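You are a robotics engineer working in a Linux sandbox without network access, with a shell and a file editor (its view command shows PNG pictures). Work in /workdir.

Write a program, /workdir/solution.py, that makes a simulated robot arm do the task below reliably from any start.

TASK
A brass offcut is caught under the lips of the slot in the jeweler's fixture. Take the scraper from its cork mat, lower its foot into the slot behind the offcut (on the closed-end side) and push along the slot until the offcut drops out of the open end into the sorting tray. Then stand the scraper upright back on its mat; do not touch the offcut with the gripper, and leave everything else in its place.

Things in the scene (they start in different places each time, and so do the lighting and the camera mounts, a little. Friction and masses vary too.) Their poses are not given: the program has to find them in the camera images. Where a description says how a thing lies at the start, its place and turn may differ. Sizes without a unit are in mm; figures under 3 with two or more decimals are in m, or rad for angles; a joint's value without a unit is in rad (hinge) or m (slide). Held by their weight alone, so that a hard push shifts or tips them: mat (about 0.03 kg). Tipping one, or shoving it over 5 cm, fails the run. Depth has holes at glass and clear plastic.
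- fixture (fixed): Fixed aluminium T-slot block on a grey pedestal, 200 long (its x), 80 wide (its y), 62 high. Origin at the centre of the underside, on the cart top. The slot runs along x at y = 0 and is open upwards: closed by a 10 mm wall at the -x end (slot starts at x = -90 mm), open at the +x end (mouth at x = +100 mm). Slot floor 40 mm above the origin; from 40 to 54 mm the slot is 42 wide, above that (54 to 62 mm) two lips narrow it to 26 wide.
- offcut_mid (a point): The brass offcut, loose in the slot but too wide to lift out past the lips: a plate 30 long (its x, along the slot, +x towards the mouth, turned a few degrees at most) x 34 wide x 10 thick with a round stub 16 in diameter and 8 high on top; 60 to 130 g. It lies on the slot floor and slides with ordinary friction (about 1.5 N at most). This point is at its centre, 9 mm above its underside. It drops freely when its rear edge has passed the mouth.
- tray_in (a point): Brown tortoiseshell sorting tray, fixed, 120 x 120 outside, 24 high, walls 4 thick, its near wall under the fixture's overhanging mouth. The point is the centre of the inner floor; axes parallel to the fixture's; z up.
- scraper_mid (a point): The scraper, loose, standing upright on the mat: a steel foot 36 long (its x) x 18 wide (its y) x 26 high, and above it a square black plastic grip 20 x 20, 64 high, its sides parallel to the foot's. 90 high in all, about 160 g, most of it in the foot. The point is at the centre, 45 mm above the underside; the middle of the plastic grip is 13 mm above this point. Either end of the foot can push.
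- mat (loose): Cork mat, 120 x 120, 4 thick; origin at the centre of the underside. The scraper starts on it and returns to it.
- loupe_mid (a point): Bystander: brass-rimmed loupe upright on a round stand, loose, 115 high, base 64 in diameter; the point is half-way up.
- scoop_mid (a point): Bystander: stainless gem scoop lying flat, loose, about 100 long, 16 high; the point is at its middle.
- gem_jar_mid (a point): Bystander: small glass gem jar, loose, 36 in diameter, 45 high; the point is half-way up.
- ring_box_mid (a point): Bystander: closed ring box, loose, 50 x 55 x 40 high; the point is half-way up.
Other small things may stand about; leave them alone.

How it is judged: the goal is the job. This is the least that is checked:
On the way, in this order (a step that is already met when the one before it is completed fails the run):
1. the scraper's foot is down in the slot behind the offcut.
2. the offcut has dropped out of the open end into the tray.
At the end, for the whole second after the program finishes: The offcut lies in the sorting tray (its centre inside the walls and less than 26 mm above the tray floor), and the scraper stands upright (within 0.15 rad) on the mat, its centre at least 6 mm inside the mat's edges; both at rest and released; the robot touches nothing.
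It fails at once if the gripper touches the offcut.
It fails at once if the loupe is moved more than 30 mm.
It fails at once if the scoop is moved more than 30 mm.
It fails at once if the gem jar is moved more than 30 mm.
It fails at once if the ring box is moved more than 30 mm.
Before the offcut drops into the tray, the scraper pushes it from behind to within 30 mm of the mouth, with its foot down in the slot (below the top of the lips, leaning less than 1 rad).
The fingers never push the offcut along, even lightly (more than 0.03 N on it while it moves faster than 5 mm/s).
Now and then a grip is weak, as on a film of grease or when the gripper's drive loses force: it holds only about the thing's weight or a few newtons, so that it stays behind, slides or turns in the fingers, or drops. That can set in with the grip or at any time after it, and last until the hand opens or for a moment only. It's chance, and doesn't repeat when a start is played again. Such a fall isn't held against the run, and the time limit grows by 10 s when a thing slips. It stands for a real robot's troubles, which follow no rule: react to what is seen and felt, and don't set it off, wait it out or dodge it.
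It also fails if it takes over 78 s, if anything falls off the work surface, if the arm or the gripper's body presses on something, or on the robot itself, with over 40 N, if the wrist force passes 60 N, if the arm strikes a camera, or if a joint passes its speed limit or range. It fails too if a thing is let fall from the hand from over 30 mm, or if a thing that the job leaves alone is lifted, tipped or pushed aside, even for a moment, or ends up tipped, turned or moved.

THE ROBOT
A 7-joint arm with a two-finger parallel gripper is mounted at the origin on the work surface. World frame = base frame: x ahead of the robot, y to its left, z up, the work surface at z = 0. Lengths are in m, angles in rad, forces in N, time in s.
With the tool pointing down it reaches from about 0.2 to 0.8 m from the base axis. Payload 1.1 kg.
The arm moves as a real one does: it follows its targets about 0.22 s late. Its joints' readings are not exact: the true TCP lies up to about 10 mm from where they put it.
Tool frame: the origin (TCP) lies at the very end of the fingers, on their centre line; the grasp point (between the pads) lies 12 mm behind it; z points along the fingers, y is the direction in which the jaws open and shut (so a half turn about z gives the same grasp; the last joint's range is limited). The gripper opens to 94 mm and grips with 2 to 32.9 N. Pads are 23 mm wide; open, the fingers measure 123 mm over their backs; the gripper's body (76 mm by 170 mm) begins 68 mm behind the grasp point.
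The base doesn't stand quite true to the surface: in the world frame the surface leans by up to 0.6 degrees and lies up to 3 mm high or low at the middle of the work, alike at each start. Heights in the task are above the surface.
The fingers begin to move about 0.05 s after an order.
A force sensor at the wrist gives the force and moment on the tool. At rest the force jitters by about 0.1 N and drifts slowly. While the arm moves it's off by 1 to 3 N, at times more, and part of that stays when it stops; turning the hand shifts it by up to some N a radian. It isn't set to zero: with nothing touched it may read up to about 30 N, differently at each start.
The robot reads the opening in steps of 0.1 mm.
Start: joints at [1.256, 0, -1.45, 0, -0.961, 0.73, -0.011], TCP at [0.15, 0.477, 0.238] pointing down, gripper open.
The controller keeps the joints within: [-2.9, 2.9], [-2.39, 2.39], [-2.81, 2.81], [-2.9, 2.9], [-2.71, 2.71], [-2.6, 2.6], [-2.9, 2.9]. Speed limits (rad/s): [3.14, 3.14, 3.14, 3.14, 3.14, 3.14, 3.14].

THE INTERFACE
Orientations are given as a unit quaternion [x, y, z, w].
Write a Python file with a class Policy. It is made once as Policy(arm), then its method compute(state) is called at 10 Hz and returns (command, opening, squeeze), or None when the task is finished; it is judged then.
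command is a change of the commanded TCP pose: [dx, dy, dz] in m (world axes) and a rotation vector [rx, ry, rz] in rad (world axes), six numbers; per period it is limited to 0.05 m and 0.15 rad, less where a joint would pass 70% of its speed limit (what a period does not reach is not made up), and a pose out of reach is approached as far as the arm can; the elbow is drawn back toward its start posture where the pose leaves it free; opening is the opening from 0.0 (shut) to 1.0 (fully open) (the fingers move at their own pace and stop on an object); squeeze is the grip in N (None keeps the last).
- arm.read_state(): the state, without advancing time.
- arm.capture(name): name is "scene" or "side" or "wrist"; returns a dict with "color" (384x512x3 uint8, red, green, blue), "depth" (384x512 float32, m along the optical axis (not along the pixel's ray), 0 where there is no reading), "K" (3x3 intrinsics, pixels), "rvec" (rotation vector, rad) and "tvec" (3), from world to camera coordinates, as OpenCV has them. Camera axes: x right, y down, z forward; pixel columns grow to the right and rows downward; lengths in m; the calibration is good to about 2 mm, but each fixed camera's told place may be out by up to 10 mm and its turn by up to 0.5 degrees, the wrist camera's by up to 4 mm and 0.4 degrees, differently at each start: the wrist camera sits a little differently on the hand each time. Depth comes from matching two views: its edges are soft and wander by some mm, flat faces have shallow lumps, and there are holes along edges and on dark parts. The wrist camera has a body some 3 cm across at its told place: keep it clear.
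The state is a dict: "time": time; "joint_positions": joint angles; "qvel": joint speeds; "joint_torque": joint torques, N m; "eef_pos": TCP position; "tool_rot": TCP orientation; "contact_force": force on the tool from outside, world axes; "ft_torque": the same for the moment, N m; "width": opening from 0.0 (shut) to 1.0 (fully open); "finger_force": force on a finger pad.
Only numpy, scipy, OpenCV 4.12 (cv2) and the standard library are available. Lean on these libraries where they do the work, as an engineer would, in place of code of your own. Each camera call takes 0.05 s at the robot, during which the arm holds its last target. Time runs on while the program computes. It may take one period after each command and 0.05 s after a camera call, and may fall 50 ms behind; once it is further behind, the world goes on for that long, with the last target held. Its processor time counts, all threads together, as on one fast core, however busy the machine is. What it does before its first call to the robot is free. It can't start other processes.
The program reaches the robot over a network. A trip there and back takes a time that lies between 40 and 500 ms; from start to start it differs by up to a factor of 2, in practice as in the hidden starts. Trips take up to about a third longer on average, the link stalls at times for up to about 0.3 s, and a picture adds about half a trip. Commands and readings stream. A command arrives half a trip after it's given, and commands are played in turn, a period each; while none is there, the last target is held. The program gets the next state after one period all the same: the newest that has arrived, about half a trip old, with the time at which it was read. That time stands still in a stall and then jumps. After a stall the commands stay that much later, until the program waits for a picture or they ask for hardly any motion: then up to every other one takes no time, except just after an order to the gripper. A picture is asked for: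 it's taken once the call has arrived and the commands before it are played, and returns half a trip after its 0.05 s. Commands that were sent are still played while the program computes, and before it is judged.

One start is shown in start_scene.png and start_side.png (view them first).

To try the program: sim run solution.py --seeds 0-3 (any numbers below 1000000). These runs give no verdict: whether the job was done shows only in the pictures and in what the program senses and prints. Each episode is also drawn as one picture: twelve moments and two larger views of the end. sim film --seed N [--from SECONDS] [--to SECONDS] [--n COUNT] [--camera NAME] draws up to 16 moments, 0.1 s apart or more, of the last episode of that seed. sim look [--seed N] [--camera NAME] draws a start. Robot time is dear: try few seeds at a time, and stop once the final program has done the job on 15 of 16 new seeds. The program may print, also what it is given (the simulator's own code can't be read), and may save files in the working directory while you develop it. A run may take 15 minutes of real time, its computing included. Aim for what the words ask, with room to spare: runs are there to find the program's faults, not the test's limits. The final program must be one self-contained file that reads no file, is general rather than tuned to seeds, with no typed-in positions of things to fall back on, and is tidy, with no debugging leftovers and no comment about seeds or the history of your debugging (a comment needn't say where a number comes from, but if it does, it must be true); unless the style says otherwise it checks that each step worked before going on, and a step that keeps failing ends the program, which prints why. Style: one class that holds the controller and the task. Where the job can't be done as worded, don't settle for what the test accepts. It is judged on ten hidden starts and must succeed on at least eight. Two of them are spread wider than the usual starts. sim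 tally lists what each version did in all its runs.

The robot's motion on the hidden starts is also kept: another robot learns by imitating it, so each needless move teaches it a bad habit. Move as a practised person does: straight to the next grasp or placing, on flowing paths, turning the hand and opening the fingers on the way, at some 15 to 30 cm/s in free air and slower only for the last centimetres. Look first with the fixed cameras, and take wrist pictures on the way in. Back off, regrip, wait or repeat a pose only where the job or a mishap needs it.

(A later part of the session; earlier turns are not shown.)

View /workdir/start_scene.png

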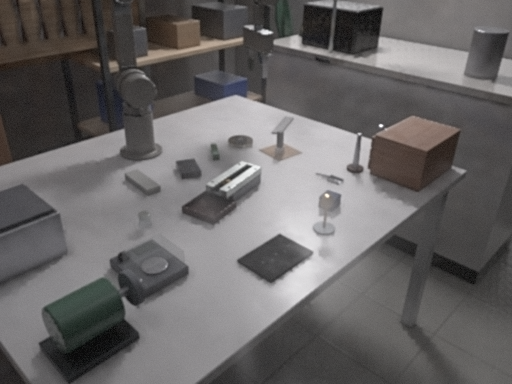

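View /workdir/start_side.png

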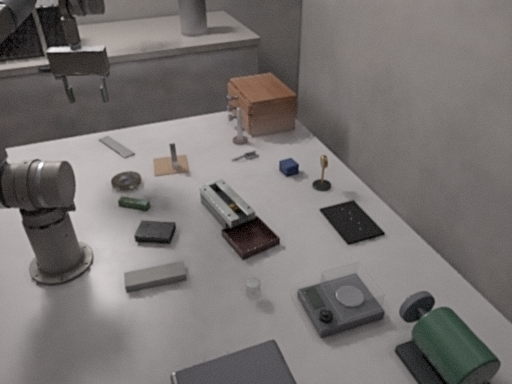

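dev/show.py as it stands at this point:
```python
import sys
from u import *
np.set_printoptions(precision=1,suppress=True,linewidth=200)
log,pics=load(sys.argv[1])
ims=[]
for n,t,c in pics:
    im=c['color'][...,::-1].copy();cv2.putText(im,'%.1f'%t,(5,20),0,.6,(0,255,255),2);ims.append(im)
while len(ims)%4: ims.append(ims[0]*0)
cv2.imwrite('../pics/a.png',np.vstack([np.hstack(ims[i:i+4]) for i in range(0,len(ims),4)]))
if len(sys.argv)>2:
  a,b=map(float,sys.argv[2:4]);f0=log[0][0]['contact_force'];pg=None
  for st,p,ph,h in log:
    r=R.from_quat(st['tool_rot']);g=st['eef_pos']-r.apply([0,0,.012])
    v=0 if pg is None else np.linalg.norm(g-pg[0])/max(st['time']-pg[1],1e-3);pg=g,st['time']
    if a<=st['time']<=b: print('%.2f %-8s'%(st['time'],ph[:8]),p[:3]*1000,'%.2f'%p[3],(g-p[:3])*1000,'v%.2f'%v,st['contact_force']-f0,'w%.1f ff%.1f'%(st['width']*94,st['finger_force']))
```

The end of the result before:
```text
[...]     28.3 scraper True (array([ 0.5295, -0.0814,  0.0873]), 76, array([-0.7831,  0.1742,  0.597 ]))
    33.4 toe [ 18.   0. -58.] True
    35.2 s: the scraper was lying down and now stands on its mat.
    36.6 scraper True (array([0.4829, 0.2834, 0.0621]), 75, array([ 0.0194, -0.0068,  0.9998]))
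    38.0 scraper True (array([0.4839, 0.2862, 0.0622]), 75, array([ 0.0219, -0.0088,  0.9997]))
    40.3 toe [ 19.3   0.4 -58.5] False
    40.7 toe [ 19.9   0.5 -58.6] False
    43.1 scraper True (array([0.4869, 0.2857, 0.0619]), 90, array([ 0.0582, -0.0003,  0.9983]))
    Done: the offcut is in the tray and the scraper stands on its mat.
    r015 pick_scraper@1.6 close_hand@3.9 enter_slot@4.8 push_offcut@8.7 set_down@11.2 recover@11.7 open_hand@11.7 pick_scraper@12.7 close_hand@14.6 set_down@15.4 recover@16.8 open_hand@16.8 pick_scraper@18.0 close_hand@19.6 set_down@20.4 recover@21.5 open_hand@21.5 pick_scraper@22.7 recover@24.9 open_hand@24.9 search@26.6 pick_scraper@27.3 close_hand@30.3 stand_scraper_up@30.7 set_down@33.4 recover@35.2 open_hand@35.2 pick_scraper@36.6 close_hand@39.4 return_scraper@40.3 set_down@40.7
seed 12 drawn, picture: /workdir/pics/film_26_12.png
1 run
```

```bash
cd /workdir/dev; python3 show.py r015 19 23; sim film --seed 12 --from 19.8 --to 23 --n 16 --camera side; python3 show.py r012 9 11; python3 show.py r011 8.5 13
```

View /workdir/pics/a.png

```text
19.02 pick_scr [575.4 -82.6 114.2] -1.73 [ 3.5 12.4 70.4] v0.18 [1.8 0.7 0.4] w51.7 ff0.0
19.13 pick_scr [575.2 -83.9 103. ] -1.73 [ 2.5 10.7 61.5] v0.19 [1.5 1.1 0.7] w51.7 ff0.0
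19.23 pick_scr [575.1 -84.7  96.6] -1.73 [ 1.8  8.2 50.3] v0.18 [1.5 0.9 0.4] w51.7 ff0.0
19.33 pick_scr [575.  -84.8  95.5] -1.73 [ 1.2  5.5 35.1] v0.17 [2.3 1.6 0.8] w51.7 ff0.0
19.43 pick_scr [575.  -84.8  95.5] -1.73 [ 0.6  3.3 21.2] v0.14 [1.8 0.6 0.6] w51.7 ff0.0
19.52 pick_scr [575.  -84.8  95.5] -1.73 [ 0.2  1.9 11.5] v0.11 [ 1.4  0.8 -0.2] w51.7 ff0.0
19.63 close_ha [575.  -84.8  95.5] -1.73 [-0.1  0.9  4.8] v0.06 [1.6 0.7 0.4] w51.7 ff0.0
19.73 close_ha [575.  -84.8  95.5] -1.73 [0.  0.4 2.6] v0.02 [2.  0.6 0.4] w51.7 ff0.0
19.83 close_ha [575.  -84.8  95.5] -1.73 [0.2 0.2 1.8] v0.01 [2.  0.8 0.5] w44.8 ff0.0
19.93 close_ha [575.  -84.8  95.5] -1.73 [0.3 0.1 1.4] v0.00 [1.6 0.9 0.6] w28.0 ff0.0
20.02 close_ha [575.  -84.8 101.3] -1.73 [-0.   0.3 -4.5] v0.00 [-1.1  1.3  4.1] w20.2 ff14.9
20.13 close_ha [575.  -84.8 115.2] -1.73 [ -0.    0.2 -18.5] v0.00 [-1.1  1.3  4.1] w20.2 ff14.9
20.23 close_ha [575.  -84.8 132.2] -1.73 [ -0.2   0.3 -35.6] v0.00 [-2.5  1.3  4.6] w20.1 ff15.0
20.33 close_ha [575.  -84.8 147.3] -1.73 [ -0.4   0.4 -50.7] v0.00 [-1.6  0.7  3.2] w20.0 ff15.0
20.43 set_down [575.  -84.8 150.8] -1.73 [ -1.9   1.2 -52.8] v0.02 [ 2.1  0.4 -1.7] w20.0 ff15.0
20.70 set_down [575.  -84.8 140.3] -1.73 [ 1.2  0.4 -1.9] v0.15 [ 1.6 -0.  -0.4] w20.0 ff15.0
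20.81 set_down [575.  -84.8 127.5] -1.73 [ 1.2  0.4 17.9] v0.07 [ 1.7  0.5 -1. ] w20.0 ff15.0
20.90 set_down [575.  -84.8 116.4] -1.73 [ 0.3  0.3 31.1] v0.02 [ 1.5  0.7 -0.8] w20.0 ff15.0
21.01 set_down [575.  -84.8 110.8] -1.73 [ 0.3  0.2 36.7] v0.00 [ 1.4  1.  -0.8] w20.0 ff15.0
21.10 set_down [575.  -84.8 108.3] -1.73 [ 2.1 -0.7 37.4] v0.03 [1.5 1.  0.7] w20.0 ff15.0
21.21 set_down [575.  -84.8 106.2] -1.73 [ 2.1 -1.1 27.8] v0.11 [ 1.4  0.7 -0.6] w20.0 ff15.0
21.31 set_down [575.  -84.8 105.3] -1.73 [ 0.4 -0.7 16.6] v0.12 [ 1.3  1.1 -1.1] w20.0 ff15.0
21.40 set_down [575.  -85.4 116.4] -1.73 [0. 0. 0.] v0.06 [-2.4  0.1 18.6] w20.0 ff15.0
21.51 open_han [575.  -85.4 116.4] -1.73 [ 0.4 -0.1 -0. ] v0.00 [-2.8  1.2 23. ] w20.0 ff15.0
21.61 open_han [575.  -85.4 121.3] -1.73 [ 1.9 -1.1 -8.9] v0.04 [ 1.4 -0.2 -0.4] w28.2 ff0.1
21.70 open_han [575.  -85.4 134.3] -1.73 [  1.3  -0.7 -23.1] v0.01 [2.  0.5 1.2] w44.9 ff0.1
21.81 open_han [575.  -85.4 152.4] -1.73 [ -0.1  -0.1 -41.1] v0.01 [1.3 0.8 0.4] w51.0 ff0.1
21.91 open_han [575.  -85.4 172.8] -1.73 [ -2.4   0.9 -61. ] v0.03 [ 1.6  1.  -0.6] w51.6 ff0.1
22.01 open_han [575.  -85.4 192.6] -1.73 [ -2.8   0.9 -73.4] v0.07 [ 1.5  1.2 -0. ] w51.7 ff0.1
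22.10 open_han [575.4 -83.  208.8] -1.73 [ -1.8  -1.9 -75.7] v0.15 [ 1.7  1.2 -0.5] w51.7 ff0.1
22.20 open_han [576.3 -77.7 218.8] -1.73 [ -1.3  -7.3 -66.5] v0.19 [1.  0.8 0.3] w51.7 ff0.1
22.31 open_han [577.1 -72.4 220.5] -1.73 [ -1.3 -12.6 -46.4] v0.20 [1.1 0.6 0.5] w51.7 ff0.0
22.40 open_han [577.5 -70.  220.5] -1.73 [ -1.5 -15.  -29.5] v0.19 [1.5 0.7 0.7] w51.7 ff0.0
22.51 open_han [577.5 -70.  220.5] -1.73 [ -1.4 -14.5 -13.8] v0.15 [1.6 0.5 0.5] w51.7 ff0.0
22.60 open_han [577.5 -70.  220.5] -1.73 [ -1.2 -11.3  -6. ] v0.09 [2.  0.5 1.1] w51.7 ff0.0
22.71 pick_scr [576.1 -69.9 220.4] -1.72 [ 0.5 -6.4 -2.2] v0.06 [1.4 0.9 0.3] w51.7 ff0.0
22.98 pick_scr [571.9 -69.3 220.3] -1.69 [ 5.4 -1.   0.2] v0.02 [1.6 0.7 0.5] w51.7 ff0.0
picture: /workdir/dev/pics/part_0_12.png
9.06 pick_scr [463.1 247.2  60.9] 0.41 [-1.2 -0.5 11.5] v0.11 [-1.4 -1.6 -1.1] w51.7 ff0.0
9.16 close_ha [463.1 247.2  60.9] 0.41 [-0.5 -0.3  5.2] v0.06 [-0.9 -1.  -0.4] w51.7 ff0.0
9.25 close_ha [463.1 247.2  60.9] 0.41 [ 0.  -0.1  2.8] v0.03 [-1.2 -1.6 -0.2] w51.7 ff0.0
9.36 close_ha [463.1 247.2  60.9] 0.41 [0.5 0.1 1.9] v0.01 [-1.  -1.2 -0.5] w46.1 ff0.0
9.46 close_ha [463.1 247.2  60.9] 0.41 [0.6 0.1 1.5] v0.00 [-1.2 -1.4 -0.2] w28.0 ff0.0
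9.56 close_ha [463.1 247.2  66.1] 0.41 [ 0.5  0.1 -3.8] v0.00 [-0.7 -2.   1.5] w20.1 ff14.8
9.66 close_ha [463.1 247.2  79.4] 0.41 [  0.5   0.2 -17.2] v0.00 [-0.4 -2.2  2. ] w20.1 ff14.8
9.76 close_ha [463.1 247.2  97.7] 0.41 [  0.5   0.3 -35.7] v0.00 [-0.8 -2.2  0.3] w20.0 ff5.4
9.86 close_ha [463.1 247.2 117.5] 0.41 [  0.5   0.3 -55.5] v0.00 [-0.8 -2.  -0. ] w20.0 ff5.2
9.96 close_ha [463.1 247.2 135.5] 0.41 [ -1.6  -0.7 -72.2] v0.03 [-0.7 -1.1 -1.8] w20.0 ff5.2
10.06 set_down [463.1 247.2 144. ] 0.41 [ -3.6  -1.7 -69.6] v0.11 [-1.8 -1.  -1. ] w20.0 ff5.2
10.36 open_han [464.5 247.8 128. ] 0.41 [0. 0. 0.] v0.18 [-0.6 -1.3  0.1] w0.9 ff0.0
10.46 open_han [464.5 247.8 128. ] 0.41 [-0.4 -0.2  5.6] v0.06 [-1.  -1.2 -0.3] w0.4 ff0.0
10.56 open_han [464.5 247.8 128. ] 0.41 [-1.1 -0.6  9.3] v0.04 [-1.3 -1.2  0. ] w7.4 ff0.0
10.66 open_han [464.5 247.8 128. ] 0.41 [-0.9 -0.5  9.8] v0.01 [-1.2 -1.7 -0.1] w25.9 ff0.0
10.76 open_han [464.5 247.8 133.8] 0.41 [0.7 0.4 3.1] v0.02 [-1.2 -1.7 -0.1] w45.4 ff0.0
10.85 open_han [464.5 247.8 147.7] 0.41 [  1.7   0.8 -12.2] v0.02 [-0.9 -1.5  0.3] w50.8 ff0.0
10.96 open_han [462.4 246.9 164. ] 0.41 [  3.4   1.6 -30.1] v0.02 [-1.  -1.3 -0.2] w51.6 ff0.0
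8.52 close_ha [417.5 199.6  61.4] -0.50 [0.3 0.6 1.8] v0.01 [0.4 5.9 1.5] w43.5 ff0.0
8.62 close_ha [417.5 199.6  61.4] -0.50 [0.4 0.5 1.5] v0.00 [0.3 5.7 1.7] w24.7 ff0.0
8.72 close_ha [417.5 199.6  66.6] -0.50 [ 0.4  0.6 -3.8] v0.00 [0.2 5.9 3.4] w20.0 ff14.8
8.82 close_ha [417.5 199.6  79.9] -0.50 [  0.4   0.6 -17.2] v0.00 [0.2 6.  4.2] w20.0 ff14.8
8.92 close_ha [417.5 199.6  98.2] -0.50 [  0.4   0.6 -35.5] v0.00 [0.2 6.  4.8] w20.0 ff14.8
9.02 close_ha [417.5 199.6 117.9] -0.50 [  0.4   0.6 -55.2] v0.00 [0.5 6.  4.6] w20.0 ff14.8
9.12 close_ha [417.5 199.6 135.9] -0.50 [ -3.   -0.1 -70.7] v0.04 [ 0.4  4.9 -1.3] w20.1 ff14.8
9.22 enter_sl [420.5 196.9 148.7] -0.52 [ -7.4   2.2 -70.2] v0.13 [-0.   5.5 -1.6] w20.1 ff14.8
9.48 enter_sl [428.7 189.5 153.1] -0.58 [ -9.7   9.7 -26. ] v0.18 [0.1 6.3 0.3] w20.0 ff15.0
9.55 enter_sl [440.9 178.6 153. ] -0.68 [-22.   20.5 -21.1] v0.07 [-0.1  6.4 -0.1] w20.0 ff15.0
9.68 enter_sl [455.9 165.2 152.9] -0.79 [-37.   31.7 -13.2] v0.06 [-0.5  5.8  0. ] w20.0 ff15.0
9.78 enter_sl [472.4 150.5 152.8] -0.92 [-48.5  43.7  -5.7] v0.09 [0.6 6.4 0.8] w20.0 ff15.0
9.88 enter_sl [489.2 135.5 152.7] -1.05 [-58.2  51.4  -1.1] v0.11 [1.1 6.3 0.2] w20.0 ff15.0
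9.98 enter_sl [505.1 121.3 152.6] -1.17 [-64.4  55.    0.6] v0.14 [ 0.9  5.7 -0.4] w20.0 ff15.0
10.08 enter_sl [518.8 109.  152.5] -1.28 [-63.5  54.9   1.5] v0.19 [0.9 6.5 0. ] w20.0 ff15.0
10.18 enter_sl [529.1  99.8 152.4] -1.36 [-57.7  50.2   2.6] v0.21 [ 0.8  6.3 -0.3] w20.0 ff15.0
10.28 enter_sl [534.8  94.7 152.4] -1.40 [-46.9  41.1   3.7] v0.22 [2.5 7.1 1.4] w20.0 ff15.0
10.38 enter_sl [535.5  92.9 152.4] -1.40 [-32.2  29.2   4.9] v0.21 [ 2.6  7.1 -0.3] w20.0 ff15.0
10.64 enter_sl [535.6  90.1 152.4] -1.40 [-6.2  8.2  7.1] v0.14 [3.  6.1 0.2] w20.0 ff15.0
10.74 enter_sl [535.8  86.4 152.4] -1.40 [-2.2  9.3  6.9] v0.05 [3.2 5.9 0.1] w20.0 ff15.0
10.84 set_down [535.9  82.8 147.8] -1.40 [-0.5 11.7 10. ] v0.03 [ 2.8  6.3 -0.2] w20.0 ff15.0
10.94 set_down [536.   80.  136.9] -1.40 [ 0.  12.6 19.2] v0.03 [ 2.4  6.4 -0.3] w20.0 ff15.0
11.02 set_down [536.   78.8 123.8] -1.39 [ 0.1 11.8 31.2] v0.03 [ 3.1  7.  -0.2] w20.0 ff15.0
11.02 set_down [536.   78.8 112.6] -1.39 [ 0.1 11.8 42.3] v0.00 [ 3.1  7.  -0.2] w20.0 ff15.0
11.24 set_down [536.   78.8 106.8] -1.39 [ 1.   5.1 39.7] v0.05 [ 2.9  6.4 -0.6] w20.0 ff15.0
11.34 set_down [536.   78.8 104.7] -1.39 [ 0.1  3.5 36.3] v0.06 [ 3.   5.8 -0.6] w20.0 ff15.0
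11.44 set_down [536.   78.8 102.1] -1.39 [ 0.6  2.6 35.1] v0.04 [2.7 6.7 0.2] w20.0 ff15.0
11.53 set_down [536.   78.8 100. ] -1.39 [ 1.   1.9 30.2] v0.08 [3.5 6.1 0. ] w20.0 ff15.0
11.64 set_down [536.   78.8  99.2] -1.39 [ 0.3  1.5 20.4] v0.10 [ 3.1  6.2 -0.8] w20.0 ff15.0
11.74 set_down [536.   78.8  99.2] -1.39 [-0.2  1.3 12.8] v0.08 [ 3.   6.3 -0.2] w20.0 ff15.0
11.84 set_down [536.   78.8  99.2] -1.39 [0.  1.1 8.6] v0.04 [ 2.9  6.4 -0.1] w20.0 ff15.0
11.94 set_down [536.   78.8  99.2] -1.39 [0.3 0.9 5.8] v0.03 [ 3.1  6.3 -0.5] w20.0 ff15.0
12.04 set_down [536.   78.8  99.2] -1.39 [0.3 0.5 3.5] v0.02 [ 3.   6.2 -0.6] w20.0 ff15.0
12.14 set_down [536.3  79.3 102. ] -1.39 [0. 0. 0.] v0.01 [2.2 6.7 6.8] w20.0 ff15.0
12.24 open_han [536.3  79.3 102. ] -1.39 [ 0.1  0.  -0. ] v0.00 [1.  6.8 7.7] w20.0 ff15.0
12.34 open_han [536.3  79.3 102. ] -1.39 [ 0.5 -0.1 -0.2] v0.00 [3.4 6.  1.6] w20.7 ff0.1
12.44 open_han [536.3  79.3 106.7] -1.39 [ 0.7 -0.2 -5.7] v0.01 [2.9 6.2 1.5] w35.6 ff0.0
12.54 open_han [536.3  79.3 119.2] -1.39 [  0.8  -0.2 -18.2] v0.00 [2.8 6.2 1.6] w49.3 ff0.0
12.64 open_han [536.3  79.3 136.9] -1.39 [  0.6  -0.6 -36.1] v0.00 [2.8 6.2 1.6] w51.4 ff0.0
12.74 open_han [536.3  79.3 157.6] -1.39 [  0.5  -0.7 -56.8] v0.00 [3.2 6.3 1.5] w51.7 ff0.0
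12.84 open_han [536.3  79.3 178.6] -1.39 [ -2.5  -0.  -77.2] v0.03 [2.8 6.1 0.9] w51.7 ff0.0
12.94 open_han [536.3  79.3 197.5] -1.39 [ -3.3   0.3 -87.5] v0.09 [3.3 6.5 0.3] w51.7 ff0.0
```

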